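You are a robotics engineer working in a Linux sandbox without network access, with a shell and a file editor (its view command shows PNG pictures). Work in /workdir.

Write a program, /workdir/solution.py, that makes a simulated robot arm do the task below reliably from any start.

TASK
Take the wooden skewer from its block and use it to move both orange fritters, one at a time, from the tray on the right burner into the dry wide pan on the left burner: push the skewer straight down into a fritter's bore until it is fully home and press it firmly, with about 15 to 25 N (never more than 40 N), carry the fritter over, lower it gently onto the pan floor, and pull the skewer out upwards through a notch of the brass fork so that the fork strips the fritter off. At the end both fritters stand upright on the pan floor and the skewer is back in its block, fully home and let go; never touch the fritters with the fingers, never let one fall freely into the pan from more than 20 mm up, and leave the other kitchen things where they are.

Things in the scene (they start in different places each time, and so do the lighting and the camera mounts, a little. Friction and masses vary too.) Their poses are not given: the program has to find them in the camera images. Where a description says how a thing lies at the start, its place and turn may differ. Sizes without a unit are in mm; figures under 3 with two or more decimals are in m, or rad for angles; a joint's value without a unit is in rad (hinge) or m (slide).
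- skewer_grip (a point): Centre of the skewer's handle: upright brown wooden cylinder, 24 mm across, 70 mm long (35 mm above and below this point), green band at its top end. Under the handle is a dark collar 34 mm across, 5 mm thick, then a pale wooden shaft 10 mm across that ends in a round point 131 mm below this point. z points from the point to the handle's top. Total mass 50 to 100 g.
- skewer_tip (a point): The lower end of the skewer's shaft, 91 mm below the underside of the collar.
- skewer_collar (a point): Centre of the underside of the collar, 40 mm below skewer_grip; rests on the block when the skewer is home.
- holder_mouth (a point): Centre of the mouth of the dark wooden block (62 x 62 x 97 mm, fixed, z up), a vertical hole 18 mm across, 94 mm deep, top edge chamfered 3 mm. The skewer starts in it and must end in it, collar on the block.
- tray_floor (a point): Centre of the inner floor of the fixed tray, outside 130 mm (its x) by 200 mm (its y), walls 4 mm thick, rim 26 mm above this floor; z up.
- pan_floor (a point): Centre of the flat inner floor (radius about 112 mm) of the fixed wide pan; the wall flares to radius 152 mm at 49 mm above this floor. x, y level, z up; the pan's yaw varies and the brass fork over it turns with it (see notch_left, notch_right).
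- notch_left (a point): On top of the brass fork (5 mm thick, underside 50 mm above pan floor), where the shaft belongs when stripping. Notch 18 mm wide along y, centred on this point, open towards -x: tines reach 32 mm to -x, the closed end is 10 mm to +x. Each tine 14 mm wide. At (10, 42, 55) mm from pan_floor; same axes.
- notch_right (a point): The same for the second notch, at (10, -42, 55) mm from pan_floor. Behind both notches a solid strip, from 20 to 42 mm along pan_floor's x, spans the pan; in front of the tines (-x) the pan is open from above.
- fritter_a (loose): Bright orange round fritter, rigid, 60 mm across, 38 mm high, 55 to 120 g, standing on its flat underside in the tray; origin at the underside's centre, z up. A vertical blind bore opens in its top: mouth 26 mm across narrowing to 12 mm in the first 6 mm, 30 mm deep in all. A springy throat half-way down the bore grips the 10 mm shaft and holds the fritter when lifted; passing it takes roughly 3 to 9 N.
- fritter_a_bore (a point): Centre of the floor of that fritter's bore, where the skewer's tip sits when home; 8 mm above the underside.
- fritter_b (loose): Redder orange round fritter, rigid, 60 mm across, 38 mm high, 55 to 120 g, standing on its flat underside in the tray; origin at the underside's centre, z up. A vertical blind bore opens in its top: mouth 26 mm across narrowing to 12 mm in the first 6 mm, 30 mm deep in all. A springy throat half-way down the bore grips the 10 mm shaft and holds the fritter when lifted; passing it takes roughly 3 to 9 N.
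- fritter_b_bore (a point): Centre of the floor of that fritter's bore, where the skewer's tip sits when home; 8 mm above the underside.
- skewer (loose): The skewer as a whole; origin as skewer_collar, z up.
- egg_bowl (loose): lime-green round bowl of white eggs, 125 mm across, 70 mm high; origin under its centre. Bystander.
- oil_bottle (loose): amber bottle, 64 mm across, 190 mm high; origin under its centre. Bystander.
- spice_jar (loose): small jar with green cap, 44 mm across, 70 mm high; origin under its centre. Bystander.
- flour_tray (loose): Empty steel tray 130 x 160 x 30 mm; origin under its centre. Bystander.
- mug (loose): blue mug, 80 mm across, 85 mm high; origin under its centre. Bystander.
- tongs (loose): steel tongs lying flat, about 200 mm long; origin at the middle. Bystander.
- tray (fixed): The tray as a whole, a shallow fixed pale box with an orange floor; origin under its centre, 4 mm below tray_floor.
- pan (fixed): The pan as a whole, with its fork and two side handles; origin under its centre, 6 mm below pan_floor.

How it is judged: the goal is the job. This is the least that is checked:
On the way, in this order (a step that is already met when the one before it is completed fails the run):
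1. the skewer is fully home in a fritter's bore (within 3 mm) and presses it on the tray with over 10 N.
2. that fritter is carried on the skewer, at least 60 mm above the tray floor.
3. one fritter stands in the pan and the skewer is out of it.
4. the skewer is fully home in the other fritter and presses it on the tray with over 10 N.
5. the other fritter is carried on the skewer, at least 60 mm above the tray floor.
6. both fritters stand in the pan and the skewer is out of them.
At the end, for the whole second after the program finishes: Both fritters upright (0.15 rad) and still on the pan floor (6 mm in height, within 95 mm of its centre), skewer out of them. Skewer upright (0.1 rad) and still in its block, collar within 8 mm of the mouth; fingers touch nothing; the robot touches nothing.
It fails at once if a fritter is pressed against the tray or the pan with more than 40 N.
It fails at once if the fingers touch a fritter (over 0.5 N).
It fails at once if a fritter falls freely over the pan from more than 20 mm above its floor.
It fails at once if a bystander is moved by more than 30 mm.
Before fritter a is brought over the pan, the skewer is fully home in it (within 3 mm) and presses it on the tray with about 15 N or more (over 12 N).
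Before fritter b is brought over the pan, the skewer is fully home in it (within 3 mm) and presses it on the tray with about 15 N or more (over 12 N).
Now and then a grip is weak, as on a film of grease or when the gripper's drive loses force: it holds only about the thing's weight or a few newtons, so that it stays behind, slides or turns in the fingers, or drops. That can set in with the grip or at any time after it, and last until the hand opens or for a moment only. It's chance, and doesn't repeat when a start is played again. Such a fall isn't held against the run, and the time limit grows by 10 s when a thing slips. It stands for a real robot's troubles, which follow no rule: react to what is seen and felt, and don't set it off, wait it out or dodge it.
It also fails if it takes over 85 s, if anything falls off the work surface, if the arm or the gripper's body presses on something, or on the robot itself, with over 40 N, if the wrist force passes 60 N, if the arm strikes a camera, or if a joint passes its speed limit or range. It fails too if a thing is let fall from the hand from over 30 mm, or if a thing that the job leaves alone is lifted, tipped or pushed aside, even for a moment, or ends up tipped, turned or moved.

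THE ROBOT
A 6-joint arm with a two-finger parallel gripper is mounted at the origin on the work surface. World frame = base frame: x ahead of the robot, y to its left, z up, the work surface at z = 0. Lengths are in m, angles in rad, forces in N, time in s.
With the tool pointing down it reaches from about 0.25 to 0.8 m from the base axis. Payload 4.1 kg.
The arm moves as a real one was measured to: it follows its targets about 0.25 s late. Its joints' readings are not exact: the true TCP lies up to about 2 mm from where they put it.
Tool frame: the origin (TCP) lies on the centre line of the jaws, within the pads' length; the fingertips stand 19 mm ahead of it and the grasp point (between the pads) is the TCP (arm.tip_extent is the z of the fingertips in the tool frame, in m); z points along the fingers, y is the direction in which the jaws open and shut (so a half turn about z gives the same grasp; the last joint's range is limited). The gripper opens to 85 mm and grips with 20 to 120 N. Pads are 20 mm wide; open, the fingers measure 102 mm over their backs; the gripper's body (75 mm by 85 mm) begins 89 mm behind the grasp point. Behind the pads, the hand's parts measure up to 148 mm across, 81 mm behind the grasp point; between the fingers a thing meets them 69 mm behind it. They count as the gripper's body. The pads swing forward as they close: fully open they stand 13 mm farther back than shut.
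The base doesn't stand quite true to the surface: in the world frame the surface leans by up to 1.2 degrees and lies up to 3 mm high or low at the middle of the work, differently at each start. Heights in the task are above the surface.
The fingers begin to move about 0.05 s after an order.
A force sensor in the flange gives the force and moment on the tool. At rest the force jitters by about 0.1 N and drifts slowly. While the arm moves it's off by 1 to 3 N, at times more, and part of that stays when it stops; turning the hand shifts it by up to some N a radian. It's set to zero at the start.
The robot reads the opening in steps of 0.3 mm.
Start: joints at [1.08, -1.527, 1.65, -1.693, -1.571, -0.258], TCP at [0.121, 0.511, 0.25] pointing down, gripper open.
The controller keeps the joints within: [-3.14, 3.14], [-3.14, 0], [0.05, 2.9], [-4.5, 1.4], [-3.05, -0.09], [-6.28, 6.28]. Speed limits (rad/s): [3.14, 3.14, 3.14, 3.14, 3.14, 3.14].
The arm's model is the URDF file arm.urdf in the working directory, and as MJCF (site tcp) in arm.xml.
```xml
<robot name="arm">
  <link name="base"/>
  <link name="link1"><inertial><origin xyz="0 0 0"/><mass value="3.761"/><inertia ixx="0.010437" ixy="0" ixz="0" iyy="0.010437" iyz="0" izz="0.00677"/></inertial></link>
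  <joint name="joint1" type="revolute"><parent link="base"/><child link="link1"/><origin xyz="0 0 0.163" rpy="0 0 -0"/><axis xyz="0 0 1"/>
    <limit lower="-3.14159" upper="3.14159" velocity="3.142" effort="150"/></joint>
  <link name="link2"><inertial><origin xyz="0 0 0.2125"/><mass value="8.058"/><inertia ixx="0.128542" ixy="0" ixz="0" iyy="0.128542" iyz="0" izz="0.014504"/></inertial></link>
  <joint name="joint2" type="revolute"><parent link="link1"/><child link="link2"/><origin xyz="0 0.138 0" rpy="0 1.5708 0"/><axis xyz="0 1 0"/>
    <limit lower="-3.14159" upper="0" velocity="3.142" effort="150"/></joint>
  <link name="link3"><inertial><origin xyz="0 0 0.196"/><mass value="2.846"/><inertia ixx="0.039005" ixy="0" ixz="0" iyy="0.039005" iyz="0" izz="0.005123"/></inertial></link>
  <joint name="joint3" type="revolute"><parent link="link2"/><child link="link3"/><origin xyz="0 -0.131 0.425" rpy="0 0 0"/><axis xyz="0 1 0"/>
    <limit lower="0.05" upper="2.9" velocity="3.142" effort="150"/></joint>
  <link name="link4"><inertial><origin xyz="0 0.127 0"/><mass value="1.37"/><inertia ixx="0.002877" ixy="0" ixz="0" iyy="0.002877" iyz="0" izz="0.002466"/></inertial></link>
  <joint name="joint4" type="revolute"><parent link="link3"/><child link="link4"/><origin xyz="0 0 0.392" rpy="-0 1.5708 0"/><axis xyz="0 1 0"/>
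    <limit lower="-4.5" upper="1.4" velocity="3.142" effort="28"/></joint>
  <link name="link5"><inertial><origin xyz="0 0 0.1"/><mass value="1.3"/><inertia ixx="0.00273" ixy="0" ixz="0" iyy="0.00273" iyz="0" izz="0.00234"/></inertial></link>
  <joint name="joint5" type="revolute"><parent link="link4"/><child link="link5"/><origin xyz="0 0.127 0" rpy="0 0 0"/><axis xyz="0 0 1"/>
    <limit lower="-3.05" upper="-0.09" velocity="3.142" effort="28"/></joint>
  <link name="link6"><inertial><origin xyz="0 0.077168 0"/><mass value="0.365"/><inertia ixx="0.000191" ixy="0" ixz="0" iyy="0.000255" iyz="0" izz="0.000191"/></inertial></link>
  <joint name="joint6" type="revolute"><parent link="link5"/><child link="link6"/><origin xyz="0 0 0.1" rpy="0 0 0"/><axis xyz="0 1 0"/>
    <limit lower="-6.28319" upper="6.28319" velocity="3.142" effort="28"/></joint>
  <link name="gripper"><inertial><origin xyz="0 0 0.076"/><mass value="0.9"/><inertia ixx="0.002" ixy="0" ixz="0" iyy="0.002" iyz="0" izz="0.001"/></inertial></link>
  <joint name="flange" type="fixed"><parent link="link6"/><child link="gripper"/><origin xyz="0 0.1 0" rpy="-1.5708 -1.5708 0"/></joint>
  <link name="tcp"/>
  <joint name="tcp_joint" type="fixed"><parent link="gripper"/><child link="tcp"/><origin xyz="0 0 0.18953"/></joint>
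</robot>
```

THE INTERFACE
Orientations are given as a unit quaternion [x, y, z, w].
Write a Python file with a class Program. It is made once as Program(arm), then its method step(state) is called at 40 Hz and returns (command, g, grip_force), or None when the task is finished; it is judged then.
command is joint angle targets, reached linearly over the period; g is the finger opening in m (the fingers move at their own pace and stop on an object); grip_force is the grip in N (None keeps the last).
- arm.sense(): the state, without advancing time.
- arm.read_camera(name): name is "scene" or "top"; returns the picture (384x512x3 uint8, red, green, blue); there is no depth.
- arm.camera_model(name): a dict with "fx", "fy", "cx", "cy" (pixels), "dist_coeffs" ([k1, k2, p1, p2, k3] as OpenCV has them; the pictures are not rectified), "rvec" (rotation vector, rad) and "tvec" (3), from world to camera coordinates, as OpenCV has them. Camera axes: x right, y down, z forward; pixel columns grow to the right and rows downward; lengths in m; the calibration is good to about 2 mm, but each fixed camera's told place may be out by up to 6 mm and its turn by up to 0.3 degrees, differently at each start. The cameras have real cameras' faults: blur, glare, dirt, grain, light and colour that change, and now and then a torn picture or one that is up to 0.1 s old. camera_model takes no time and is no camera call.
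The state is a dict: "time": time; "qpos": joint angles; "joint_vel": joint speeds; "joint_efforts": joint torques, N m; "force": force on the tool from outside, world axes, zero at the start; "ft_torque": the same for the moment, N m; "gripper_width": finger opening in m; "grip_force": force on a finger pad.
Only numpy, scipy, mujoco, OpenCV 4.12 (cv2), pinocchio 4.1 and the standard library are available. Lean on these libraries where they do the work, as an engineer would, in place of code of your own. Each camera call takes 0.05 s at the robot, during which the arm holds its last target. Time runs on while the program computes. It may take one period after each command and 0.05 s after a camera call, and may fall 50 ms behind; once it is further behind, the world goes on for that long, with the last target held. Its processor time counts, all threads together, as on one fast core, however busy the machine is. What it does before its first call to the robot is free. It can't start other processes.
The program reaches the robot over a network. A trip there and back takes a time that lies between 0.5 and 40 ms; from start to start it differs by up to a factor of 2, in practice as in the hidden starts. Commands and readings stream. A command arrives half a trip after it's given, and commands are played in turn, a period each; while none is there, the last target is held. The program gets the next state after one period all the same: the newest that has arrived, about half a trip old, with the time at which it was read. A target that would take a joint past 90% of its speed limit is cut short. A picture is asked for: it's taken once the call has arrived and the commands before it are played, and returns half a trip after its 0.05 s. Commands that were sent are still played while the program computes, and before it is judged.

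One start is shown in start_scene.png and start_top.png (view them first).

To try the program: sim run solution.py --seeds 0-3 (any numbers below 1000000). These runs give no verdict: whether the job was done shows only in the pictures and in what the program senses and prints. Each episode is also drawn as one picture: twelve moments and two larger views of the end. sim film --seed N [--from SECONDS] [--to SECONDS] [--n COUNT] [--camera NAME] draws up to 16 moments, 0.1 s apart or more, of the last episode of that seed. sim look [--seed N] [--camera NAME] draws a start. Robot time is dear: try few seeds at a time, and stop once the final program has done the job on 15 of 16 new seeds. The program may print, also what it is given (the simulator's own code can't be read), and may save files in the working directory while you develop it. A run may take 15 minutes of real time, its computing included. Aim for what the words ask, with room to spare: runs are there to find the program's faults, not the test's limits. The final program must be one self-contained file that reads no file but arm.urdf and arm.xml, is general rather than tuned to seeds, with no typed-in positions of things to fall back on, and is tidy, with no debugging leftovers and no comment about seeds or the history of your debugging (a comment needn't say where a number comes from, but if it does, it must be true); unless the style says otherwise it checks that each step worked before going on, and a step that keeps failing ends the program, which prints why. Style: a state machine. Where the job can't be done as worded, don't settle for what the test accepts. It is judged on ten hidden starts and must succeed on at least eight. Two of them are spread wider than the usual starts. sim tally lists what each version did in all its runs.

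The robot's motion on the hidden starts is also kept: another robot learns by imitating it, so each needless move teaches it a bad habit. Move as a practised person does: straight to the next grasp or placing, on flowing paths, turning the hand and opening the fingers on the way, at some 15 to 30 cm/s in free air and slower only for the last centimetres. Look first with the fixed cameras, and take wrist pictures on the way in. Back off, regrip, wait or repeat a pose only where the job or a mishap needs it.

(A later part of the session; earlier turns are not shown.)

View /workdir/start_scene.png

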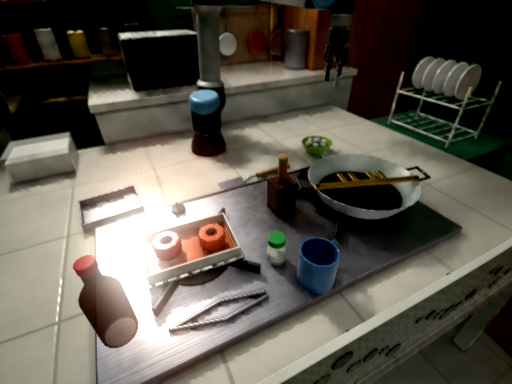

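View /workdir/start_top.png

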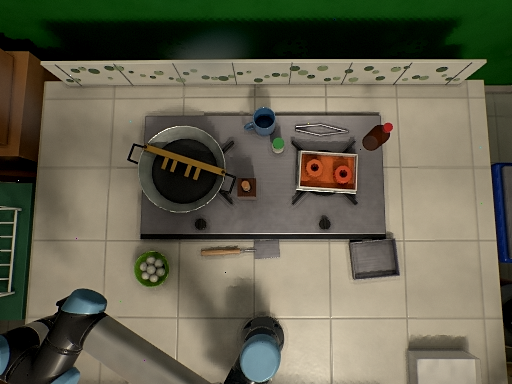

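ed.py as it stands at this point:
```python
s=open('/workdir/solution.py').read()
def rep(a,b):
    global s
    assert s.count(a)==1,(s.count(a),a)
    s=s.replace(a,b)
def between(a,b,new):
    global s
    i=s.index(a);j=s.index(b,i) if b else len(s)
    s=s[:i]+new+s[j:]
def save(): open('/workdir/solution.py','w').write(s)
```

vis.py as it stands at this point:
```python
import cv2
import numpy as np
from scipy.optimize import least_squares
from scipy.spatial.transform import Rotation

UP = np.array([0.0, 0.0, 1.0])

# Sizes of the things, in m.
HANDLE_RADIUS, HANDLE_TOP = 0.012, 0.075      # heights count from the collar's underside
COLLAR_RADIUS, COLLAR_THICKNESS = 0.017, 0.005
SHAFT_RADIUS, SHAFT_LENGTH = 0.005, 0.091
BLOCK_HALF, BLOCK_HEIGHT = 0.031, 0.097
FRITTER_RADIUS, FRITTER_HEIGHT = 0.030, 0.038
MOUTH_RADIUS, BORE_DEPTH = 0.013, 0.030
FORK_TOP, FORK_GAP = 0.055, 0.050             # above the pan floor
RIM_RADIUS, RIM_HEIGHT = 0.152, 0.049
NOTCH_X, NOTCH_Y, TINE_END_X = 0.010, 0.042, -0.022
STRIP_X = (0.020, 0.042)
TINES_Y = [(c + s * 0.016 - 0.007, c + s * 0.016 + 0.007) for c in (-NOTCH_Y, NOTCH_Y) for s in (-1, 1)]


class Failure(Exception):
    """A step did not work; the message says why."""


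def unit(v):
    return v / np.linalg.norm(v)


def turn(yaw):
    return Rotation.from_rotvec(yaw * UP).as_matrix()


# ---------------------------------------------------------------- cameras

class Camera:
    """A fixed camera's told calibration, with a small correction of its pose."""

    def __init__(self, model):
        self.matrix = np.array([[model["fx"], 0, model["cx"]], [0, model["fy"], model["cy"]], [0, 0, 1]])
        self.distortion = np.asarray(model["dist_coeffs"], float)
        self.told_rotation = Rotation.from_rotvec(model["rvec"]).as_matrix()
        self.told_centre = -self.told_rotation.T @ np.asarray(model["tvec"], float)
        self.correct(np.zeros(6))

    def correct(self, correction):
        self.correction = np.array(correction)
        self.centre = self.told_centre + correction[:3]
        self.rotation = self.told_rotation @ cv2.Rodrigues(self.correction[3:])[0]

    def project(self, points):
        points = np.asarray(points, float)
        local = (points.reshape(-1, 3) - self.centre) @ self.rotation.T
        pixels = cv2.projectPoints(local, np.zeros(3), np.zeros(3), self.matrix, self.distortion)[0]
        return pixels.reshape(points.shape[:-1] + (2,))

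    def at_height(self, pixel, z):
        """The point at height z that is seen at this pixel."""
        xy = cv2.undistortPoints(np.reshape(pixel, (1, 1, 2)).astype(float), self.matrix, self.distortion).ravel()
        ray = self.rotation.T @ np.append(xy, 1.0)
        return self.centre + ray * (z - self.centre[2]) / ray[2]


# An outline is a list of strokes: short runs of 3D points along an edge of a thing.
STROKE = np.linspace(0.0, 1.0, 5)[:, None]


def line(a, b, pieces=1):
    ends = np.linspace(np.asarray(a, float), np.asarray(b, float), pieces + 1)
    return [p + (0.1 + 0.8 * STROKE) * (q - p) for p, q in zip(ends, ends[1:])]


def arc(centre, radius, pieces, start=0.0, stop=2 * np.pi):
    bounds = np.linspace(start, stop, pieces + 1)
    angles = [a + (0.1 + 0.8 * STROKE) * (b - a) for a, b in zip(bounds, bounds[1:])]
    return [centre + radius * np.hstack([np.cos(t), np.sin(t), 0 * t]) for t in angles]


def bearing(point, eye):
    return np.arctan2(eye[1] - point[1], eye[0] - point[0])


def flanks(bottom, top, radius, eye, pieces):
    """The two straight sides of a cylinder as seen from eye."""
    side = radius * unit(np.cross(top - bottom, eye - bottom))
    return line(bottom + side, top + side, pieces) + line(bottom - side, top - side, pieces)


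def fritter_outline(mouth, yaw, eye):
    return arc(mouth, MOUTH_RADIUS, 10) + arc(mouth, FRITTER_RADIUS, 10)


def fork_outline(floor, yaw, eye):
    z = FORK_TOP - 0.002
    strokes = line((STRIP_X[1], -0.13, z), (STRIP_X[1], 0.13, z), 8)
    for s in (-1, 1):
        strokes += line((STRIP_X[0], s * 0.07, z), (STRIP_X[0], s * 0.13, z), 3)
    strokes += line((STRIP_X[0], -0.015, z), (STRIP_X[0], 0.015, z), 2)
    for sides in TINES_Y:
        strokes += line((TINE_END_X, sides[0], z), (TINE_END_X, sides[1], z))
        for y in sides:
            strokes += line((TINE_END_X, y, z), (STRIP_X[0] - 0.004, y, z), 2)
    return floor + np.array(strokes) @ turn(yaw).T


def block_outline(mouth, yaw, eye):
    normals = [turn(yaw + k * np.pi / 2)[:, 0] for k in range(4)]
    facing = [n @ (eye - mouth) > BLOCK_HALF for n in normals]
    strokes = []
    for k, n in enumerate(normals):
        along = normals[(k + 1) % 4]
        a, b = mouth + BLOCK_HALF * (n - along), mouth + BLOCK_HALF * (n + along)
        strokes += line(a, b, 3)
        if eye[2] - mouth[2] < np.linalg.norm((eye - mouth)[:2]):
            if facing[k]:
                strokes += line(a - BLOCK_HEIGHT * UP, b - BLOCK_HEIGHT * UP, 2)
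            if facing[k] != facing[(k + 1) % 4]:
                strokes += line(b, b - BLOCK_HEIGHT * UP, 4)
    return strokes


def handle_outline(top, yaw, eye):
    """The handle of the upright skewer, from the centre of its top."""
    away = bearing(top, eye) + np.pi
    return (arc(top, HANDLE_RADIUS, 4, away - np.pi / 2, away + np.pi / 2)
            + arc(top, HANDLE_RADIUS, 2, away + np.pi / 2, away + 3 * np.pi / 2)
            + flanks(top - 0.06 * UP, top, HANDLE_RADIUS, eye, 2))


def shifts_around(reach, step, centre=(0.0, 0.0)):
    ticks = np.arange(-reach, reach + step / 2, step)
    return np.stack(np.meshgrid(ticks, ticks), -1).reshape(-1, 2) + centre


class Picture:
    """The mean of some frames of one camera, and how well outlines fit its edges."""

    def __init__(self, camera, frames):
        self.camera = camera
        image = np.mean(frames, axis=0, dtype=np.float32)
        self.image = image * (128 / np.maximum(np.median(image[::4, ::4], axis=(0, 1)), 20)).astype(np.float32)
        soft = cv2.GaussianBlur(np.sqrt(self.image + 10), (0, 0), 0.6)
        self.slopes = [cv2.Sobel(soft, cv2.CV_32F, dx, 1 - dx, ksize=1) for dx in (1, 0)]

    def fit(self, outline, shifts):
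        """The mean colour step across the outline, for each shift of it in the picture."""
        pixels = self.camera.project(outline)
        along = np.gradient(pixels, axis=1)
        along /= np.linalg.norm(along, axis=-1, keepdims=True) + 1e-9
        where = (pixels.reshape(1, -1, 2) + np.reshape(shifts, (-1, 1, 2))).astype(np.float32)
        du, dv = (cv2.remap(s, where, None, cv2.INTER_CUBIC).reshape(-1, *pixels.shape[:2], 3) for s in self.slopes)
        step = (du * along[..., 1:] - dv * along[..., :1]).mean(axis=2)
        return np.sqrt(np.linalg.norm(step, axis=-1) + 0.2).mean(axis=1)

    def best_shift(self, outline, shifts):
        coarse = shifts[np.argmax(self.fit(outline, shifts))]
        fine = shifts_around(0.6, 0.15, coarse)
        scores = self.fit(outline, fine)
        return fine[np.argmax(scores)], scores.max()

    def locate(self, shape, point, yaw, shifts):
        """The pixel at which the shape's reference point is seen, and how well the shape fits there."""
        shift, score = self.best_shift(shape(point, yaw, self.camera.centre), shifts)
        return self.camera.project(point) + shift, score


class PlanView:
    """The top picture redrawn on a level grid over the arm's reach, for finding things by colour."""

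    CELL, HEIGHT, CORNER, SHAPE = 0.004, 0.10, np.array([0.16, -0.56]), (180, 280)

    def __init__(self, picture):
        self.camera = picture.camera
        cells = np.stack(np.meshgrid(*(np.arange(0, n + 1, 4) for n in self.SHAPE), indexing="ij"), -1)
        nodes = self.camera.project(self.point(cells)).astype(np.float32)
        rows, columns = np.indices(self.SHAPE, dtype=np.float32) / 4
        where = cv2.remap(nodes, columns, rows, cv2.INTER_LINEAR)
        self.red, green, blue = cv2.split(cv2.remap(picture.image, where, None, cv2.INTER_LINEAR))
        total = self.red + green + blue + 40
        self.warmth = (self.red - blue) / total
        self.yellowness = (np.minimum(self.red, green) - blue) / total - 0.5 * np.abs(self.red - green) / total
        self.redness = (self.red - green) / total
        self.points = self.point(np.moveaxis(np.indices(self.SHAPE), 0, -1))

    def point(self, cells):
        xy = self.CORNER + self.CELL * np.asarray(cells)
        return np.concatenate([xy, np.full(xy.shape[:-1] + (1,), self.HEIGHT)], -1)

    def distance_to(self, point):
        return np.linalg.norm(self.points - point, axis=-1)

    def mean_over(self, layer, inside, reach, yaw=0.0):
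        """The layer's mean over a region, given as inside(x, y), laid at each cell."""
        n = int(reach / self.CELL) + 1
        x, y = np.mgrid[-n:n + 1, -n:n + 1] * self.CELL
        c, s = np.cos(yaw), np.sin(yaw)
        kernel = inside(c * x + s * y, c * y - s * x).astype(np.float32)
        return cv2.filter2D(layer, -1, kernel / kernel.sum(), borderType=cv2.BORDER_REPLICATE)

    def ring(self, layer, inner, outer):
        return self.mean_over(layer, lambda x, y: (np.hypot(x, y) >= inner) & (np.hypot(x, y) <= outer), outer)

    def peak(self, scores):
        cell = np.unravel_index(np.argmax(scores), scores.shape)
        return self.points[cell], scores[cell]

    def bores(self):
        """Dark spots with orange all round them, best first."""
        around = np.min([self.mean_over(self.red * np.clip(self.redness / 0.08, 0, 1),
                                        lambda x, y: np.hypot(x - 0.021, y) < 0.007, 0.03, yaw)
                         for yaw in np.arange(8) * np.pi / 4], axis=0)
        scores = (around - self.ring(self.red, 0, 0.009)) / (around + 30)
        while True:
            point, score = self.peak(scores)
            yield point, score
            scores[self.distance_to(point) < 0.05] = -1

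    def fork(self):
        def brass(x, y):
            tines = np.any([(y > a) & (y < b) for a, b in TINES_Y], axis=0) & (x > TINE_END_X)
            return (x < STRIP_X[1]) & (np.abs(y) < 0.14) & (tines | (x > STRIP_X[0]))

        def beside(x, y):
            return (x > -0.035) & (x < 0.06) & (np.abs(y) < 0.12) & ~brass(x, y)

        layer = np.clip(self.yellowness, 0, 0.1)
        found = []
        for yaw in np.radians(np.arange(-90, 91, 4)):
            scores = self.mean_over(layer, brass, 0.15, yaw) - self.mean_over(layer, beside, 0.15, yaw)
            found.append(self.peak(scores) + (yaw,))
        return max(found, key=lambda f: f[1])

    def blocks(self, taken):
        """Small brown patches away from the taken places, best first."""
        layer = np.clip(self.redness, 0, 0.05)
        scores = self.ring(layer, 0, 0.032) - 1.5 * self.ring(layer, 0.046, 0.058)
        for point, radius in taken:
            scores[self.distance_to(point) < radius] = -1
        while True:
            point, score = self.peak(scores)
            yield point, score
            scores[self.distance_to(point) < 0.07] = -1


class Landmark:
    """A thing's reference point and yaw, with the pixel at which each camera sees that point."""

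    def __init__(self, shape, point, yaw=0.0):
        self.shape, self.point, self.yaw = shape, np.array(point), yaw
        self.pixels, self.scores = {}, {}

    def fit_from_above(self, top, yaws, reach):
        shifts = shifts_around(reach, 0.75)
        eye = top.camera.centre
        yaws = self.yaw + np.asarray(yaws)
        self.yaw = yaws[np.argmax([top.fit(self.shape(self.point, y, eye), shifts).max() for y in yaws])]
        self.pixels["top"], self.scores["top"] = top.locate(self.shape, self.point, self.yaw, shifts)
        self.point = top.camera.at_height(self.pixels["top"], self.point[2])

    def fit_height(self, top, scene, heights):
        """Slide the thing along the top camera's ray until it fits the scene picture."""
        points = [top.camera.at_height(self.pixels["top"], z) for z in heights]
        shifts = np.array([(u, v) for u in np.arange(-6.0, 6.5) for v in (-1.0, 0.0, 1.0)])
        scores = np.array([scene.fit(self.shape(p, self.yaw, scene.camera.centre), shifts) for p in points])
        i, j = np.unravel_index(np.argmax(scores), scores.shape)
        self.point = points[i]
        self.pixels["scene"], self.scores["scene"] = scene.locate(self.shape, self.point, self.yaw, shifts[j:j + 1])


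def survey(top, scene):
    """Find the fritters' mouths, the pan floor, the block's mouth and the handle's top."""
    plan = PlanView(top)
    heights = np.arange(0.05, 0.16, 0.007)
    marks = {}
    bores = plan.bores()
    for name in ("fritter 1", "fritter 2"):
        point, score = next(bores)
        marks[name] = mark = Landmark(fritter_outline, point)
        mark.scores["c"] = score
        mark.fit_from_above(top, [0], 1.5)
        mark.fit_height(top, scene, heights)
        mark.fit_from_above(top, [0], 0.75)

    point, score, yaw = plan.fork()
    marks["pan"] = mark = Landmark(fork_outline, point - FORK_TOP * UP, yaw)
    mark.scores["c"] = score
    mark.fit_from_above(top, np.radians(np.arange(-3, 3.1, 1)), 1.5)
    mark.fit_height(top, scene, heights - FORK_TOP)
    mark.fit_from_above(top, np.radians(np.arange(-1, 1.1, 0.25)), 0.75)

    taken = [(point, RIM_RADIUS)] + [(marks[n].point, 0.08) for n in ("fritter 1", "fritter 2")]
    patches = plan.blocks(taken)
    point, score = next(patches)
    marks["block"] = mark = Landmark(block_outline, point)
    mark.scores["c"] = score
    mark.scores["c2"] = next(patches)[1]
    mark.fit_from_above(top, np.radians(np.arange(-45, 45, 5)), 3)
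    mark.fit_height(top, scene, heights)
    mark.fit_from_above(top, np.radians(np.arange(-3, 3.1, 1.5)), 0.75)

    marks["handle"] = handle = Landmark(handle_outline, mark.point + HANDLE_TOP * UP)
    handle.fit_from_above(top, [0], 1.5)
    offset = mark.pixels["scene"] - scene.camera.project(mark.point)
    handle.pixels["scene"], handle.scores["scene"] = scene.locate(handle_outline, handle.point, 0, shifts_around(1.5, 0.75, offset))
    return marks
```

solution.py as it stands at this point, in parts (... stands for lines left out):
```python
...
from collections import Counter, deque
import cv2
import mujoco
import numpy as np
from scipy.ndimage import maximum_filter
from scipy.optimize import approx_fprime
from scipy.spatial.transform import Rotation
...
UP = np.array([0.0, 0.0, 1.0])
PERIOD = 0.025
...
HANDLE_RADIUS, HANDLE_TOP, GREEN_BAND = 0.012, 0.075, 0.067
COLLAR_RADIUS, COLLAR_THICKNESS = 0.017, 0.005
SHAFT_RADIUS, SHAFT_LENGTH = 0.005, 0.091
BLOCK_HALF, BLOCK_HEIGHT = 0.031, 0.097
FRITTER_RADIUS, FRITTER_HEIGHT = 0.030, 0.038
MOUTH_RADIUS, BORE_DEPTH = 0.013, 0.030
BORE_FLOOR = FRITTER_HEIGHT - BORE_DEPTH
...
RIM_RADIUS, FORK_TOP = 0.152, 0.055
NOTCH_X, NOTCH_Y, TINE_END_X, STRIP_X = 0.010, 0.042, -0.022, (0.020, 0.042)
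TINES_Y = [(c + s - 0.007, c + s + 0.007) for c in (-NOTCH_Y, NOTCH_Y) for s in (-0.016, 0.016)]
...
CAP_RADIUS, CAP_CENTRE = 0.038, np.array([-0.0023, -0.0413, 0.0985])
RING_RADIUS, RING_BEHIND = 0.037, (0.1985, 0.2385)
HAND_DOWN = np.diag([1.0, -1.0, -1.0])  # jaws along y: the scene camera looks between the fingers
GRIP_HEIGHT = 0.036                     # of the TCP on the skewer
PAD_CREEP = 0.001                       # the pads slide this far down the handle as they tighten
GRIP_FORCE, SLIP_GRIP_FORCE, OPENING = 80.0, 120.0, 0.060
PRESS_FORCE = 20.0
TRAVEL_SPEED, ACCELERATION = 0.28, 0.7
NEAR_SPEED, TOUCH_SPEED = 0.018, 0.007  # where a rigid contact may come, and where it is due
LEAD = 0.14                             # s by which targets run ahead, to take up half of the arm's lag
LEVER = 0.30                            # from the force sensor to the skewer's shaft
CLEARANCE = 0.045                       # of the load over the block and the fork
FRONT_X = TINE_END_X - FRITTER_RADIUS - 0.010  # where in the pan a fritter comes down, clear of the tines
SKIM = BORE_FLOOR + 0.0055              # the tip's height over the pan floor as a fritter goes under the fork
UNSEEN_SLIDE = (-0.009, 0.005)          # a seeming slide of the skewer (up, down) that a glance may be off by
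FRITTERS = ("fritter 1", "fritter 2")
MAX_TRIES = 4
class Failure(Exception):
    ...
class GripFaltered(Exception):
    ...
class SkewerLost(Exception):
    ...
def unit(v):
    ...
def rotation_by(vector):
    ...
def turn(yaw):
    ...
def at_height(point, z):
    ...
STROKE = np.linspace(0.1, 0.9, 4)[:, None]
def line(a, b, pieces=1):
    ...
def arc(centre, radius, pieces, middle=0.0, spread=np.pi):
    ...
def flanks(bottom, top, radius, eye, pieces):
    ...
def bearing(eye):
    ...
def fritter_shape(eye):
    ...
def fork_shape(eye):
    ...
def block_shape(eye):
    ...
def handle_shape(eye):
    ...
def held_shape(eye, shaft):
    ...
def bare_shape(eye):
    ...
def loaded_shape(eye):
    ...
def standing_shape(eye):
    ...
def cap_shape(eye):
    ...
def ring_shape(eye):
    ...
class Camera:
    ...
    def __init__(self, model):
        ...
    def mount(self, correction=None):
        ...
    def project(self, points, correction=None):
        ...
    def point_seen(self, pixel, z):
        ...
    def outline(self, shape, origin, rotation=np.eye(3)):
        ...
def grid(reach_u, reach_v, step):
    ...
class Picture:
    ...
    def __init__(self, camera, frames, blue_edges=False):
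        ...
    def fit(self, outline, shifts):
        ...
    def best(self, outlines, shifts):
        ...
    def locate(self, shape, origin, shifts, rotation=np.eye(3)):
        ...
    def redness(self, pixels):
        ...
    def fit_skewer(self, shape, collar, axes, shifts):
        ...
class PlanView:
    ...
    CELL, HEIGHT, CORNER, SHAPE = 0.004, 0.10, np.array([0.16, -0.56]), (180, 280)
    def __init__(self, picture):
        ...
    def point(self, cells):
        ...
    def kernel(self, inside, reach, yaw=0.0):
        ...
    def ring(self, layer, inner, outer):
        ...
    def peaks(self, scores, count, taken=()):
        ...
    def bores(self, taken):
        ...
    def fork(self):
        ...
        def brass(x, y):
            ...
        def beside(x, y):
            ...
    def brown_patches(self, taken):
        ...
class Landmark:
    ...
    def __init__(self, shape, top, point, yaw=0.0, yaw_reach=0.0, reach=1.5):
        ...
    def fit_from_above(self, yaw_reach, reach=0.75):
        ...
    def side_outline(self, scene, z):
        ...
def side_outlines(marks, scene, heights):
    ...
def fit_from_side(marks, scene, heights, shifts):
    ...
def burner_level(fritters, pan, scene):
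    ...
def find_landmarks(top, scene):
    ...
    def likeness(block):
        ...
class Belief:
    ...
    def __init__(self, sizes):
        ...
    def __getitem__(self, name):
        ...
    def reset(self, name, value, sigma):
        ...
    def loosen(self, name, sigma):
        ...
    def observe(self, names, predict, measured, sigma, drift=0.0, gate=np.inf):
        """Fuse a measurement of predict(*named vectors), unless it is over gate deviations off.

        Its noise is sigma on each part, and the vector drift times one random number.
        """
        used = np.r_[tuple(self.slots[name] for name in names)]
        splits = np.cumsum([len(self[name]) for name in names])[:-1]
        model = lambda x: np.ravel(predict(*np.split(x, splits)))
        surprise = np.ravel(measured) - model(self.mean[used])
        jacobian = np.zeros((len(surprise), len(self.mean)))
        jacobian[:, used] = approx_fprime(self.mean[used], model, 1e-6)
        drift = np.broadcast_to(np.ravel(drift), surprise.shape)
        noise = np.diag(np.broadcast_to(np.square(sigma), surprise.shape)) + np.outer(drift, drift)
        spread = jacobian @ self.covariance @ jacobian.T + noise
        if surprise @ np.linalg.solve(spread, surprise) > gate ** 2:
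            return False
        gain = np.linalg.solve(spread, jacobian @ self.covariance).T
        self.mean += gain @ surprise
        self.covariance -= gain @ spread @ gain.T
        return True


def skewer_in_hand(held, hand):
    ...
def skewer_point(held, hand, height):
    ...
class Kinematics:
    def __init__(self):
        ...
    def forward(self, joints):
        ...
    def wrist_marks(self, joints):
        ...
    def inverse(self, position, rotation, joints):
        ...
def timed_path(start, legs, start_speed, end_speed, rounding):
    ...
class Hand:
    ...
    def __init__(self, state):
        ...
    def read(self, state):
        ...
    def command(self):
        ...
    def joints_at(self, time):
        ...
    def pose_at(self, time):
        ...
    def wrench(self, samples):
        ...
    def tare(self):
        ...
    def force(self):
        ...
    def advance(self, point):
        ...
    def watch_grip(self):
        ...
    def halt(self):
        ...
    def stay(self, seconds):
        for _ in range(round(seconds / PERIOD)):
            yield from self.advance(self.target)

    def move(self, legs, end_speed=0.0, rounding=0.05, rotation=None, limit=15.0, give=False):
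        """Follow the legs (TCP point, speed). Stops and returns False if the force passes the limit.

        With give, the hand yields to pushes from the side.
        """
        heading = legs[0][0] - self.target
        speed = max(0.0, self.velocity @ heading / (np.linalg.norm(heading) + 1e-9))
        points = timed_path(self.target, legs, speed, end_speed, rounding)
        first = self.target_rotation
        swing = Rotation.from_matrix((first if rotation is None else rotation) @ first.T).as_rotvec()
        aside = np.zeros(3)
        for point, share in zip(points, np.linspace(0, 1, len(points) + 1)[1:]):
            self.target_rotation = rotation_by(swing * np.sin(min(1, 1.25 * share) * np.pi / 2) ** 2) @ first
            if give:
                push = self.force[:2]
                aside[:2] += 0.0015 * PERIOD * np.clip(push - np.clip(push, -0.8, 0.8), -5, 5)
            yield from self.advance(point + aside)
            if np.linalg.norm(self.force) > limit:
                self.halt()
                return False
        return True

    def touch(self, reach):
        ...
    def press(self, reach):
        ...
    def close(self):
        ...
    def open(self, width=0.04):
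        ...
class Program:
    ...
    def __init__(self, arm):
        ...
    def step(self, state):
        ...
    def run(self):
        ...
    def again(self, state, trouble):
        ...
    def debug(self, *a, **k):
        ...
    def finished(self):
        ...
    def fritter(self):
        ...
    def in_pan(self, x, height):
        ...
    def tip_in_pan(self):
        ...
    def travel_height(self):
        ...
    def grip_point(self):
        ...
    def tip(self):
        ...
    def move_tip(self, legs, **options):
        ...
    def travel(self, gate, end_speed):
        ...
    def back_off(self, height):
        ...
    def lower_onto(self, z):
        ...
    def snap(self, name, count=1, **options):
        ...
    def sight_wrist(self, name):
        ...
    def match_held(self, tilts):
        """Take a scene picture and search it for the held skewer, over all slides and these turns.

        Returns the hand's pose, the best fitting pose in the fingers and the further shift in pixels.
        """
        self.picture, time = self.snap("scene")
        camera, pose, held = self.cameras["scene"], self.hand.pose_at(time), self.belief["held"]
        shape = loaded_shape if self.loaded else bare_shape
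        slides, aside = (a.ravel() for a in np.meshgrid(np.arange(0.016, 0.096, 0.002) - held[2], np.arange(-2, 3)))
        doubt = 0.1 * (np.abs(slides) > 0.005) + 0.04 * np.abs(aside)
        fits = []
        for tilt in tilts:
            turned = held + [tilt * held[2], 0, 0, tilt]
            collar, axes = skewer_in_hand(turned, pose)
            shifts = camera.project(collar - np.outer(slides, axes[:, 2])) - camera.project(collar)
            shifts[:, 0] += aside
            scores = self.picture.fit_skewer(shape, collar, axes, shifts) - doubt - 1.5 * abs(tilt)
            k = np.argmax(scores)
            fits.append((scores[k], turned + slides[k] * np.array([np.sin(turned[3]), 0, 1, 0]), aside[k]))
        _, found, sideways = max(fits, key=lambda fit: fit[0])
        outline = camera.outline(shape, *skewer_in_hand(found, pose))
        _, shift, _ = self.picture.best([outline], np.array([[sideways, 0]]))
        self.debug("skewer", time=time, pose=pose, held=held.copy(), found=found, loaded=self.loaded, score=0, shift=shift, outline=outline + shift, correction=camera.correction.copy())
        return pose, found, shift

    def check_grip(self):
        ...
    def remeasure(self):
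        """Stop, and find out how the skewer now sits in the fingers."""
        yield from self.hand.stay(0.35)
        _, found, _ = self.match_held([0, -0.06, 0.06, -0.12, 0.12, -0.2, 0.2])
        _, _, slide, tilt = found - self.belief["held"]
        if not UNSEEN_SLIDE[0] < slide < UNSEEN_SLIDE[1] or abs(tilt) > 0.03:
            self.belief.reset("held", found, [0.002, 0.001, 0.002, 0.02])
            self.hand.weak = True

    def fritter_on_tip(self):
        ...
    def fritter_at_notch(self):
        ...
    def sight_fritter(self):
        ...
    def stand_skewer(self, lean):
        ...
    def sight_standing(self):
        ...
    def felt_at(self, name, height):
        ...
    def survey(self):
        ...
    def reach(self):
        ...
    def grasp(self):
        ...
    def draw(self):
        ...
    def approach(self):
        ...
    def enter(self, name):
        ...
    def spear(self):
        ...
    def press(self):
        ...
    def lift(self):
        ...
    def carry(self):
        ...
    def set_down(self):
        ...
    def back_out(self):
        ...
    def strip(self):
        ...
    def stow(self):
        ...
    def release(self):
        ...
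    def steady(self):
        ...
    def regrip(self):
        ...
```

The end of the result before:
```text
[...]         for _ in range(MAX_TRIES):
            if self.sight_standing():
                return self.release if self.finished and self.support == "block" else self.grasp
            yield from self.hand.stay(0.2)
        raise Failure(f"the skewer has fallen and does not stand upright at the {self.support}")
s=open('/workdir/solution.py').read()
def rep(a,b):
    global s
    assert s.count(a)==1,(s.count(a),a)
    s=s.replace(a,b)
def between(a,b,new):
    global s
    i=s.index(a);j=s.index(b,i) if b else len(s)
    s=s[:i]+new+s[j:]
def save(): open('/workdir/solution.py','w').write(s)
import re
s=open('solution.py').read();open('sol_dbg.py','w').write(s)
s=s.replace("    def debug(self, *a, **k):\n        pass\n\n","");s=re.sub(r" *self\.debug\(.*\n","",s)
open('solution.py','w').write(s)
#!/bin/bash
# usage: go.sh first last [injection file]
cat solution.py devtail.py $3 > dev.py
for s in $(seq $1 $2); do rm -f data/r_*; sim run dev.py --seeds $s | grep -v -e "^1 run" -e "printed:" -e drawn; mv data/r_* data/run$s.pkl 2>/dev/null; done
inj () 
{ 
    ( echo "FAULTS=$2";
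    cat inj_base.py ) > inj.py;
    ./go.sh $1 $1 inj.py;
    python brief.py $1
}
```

```bash
cd /workdir && python - <<'E'
from ed import *
rep("scores = self.picture.fit_skewer(shape, collar, axes, shifts) - doubt - 1.5 * abs(tilt)",
    "scores = self.picture.fit_skewer(shape, collar, axes, shifts) - doubt - 0.25 * (tilt != 0)")
rep("self.match_held([0, -0.06, 0.06, -0.12, 0.12, -0.2, 0.2])","self.match_held([0, -0.12, 0.12, -0.2, 0.2])")
rep("""        With give, the hand yields to pushes from the side.
""","""        With give, the hand yields to pushes from the side, and goes no further while it yields to a hard one.
""")
rep("""        aside = np.zeros(3)
        for point, share in""","""        aside, patience = np.zeros(3), 60
        for point, share in""")
between("            if give:\n                push = self.force[:2]","        return True\n\n    def touch","""            while True:
                push = self.force[:2] * give
                aside[:2] += 0.0015 * PERIOD * np.clip(push - np.clip(push, -0.8, 0.8), -5, 5)
                yield from self.advance(point + aside)
                if np.linalg.norm(self.force) > limit:
                    self.halt()
                    return False
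                if np.linalg.norm(push) < 4.0 or patience == 0:
                    break
                patience -= 1
""")
save()
E
cat inj_base.py; sim tally | tail -30
```

```text
_P = Program
class Program(_P):
    """FAULTS: (state, served, seconds into it, kind, amount). Grip readings are masked, as with grease."""
    def step(s, st):
        if not hasattr(s, 'todo'): s.todo, s.act, s.since, s.last = list(FAULTS), None, 0, None
        w = s.where()
        if w != s.last: s.last, s.since = w, st['time']
        for f in s.todo:
            if not s.act and f[0] == w and f[1] == s.served and st['time'] - s.since >= f[2]:
                if f[3] in s.belief.slots:
                    s.todo.remove(f); s.belief[f[3]][:] += np.array(f[4])*1e-3; print('INJECT', f); break
                s.todo.remove(f); s.act = [f[3], f[4], 0, s.hand.pose[0][2]]; print('INJECT', f, '%.2f' % st['time']); break
        s.mask = max(0, getattr(s, 'mask', 0) - 1)
        if s.act: s.mask = 8
        if s.mask and s.hand.holding and s.hand.opening == 0: st = dict(st, grip_force=78.)
        if s.act and s.act[0] == 'drive': st = dict(st, grip_force=20.)
        return super().step(st)
    def inject(s, st, out):
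        a = s.act
        if not a: return out
        a[2] += 1
        if s.hand.opening > 0 or (a[0] == 'ticks' and a[2] > a[1]) or (a[0] == 'rise' and s.hand.pose[0][2] - a[3] > a[1]):
            s.act = None; return out
        if a[0] == 'drive': return out[0], out[1], 20.
        return out[0], 0.0255, out[2]
versions 1-5: 31 runs
version 6, dev.py: 6 runs, on seeds 1,8,10-13; peak wrist force 26 N, highest fall 6 mm, largest shift of a thing to be left alone 0 mm
version 7, dev.py: 1 runs, on seeds 14; peak wrist force 20 N, highest fall 4 mm, largest shift of a thing to be left alone 0 mm
version 8, dev.py: 1 runs, on seeds 15; peak wrist force 20 N, highest fall 26 mm, largest shift of a thing to be left alone 0 mm
version 9, dev.py: 12 runs, on seeds 100-111; peak wrist force 20 N, highest fall 6 mm, largest shift of a thing to be left alone 0 mm
version 10, dev.py: 1 runs, on seeds 16; peak wrist force 2 N, highest fall 120 mm, largest shift of a thing to be left alone 0 mm
version 11, dev.py: 1 runs, on seeds 17; peak wrist force 19 N, highest fall 109 mm, largest shift of a thing to be left alone 0 mm
version 12, dev.py: 1 runs, on seeds 18; peak wrist force 19 N, highest fall 56 mm, largest shift of a thing to be left alone 0 mm
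version 13, dev.py: 1 runs, on seeds 19; peak wrist force 19 N, highest fall 102 mm, largest shift of a thing to be left alone 0 mm
version 14, dev.py: 1 runs, on seeds 20; peak wrist force 19 N, highest fall 4 mm, largest shift of a thing to be left alone 0 mm
version 15, dev.py: 1 runs, on seeds 21; peak wrist force 19 N, highest fall 4 mm, largest shift of a thing to be left alone 0 mm
version 16, dev.py: 1 runs, on seeds 22; peak wrist force 21 N, highest fall 31 mm, largest shift of a thing to be left alone 0 mm
version 17, dev.py: 1 runs, on seeds 23; peak wrist force 34 N, highest fall 5 mm, largest shift of a thing to be left alone 0 mm
The program as it stands hasn't run.
```

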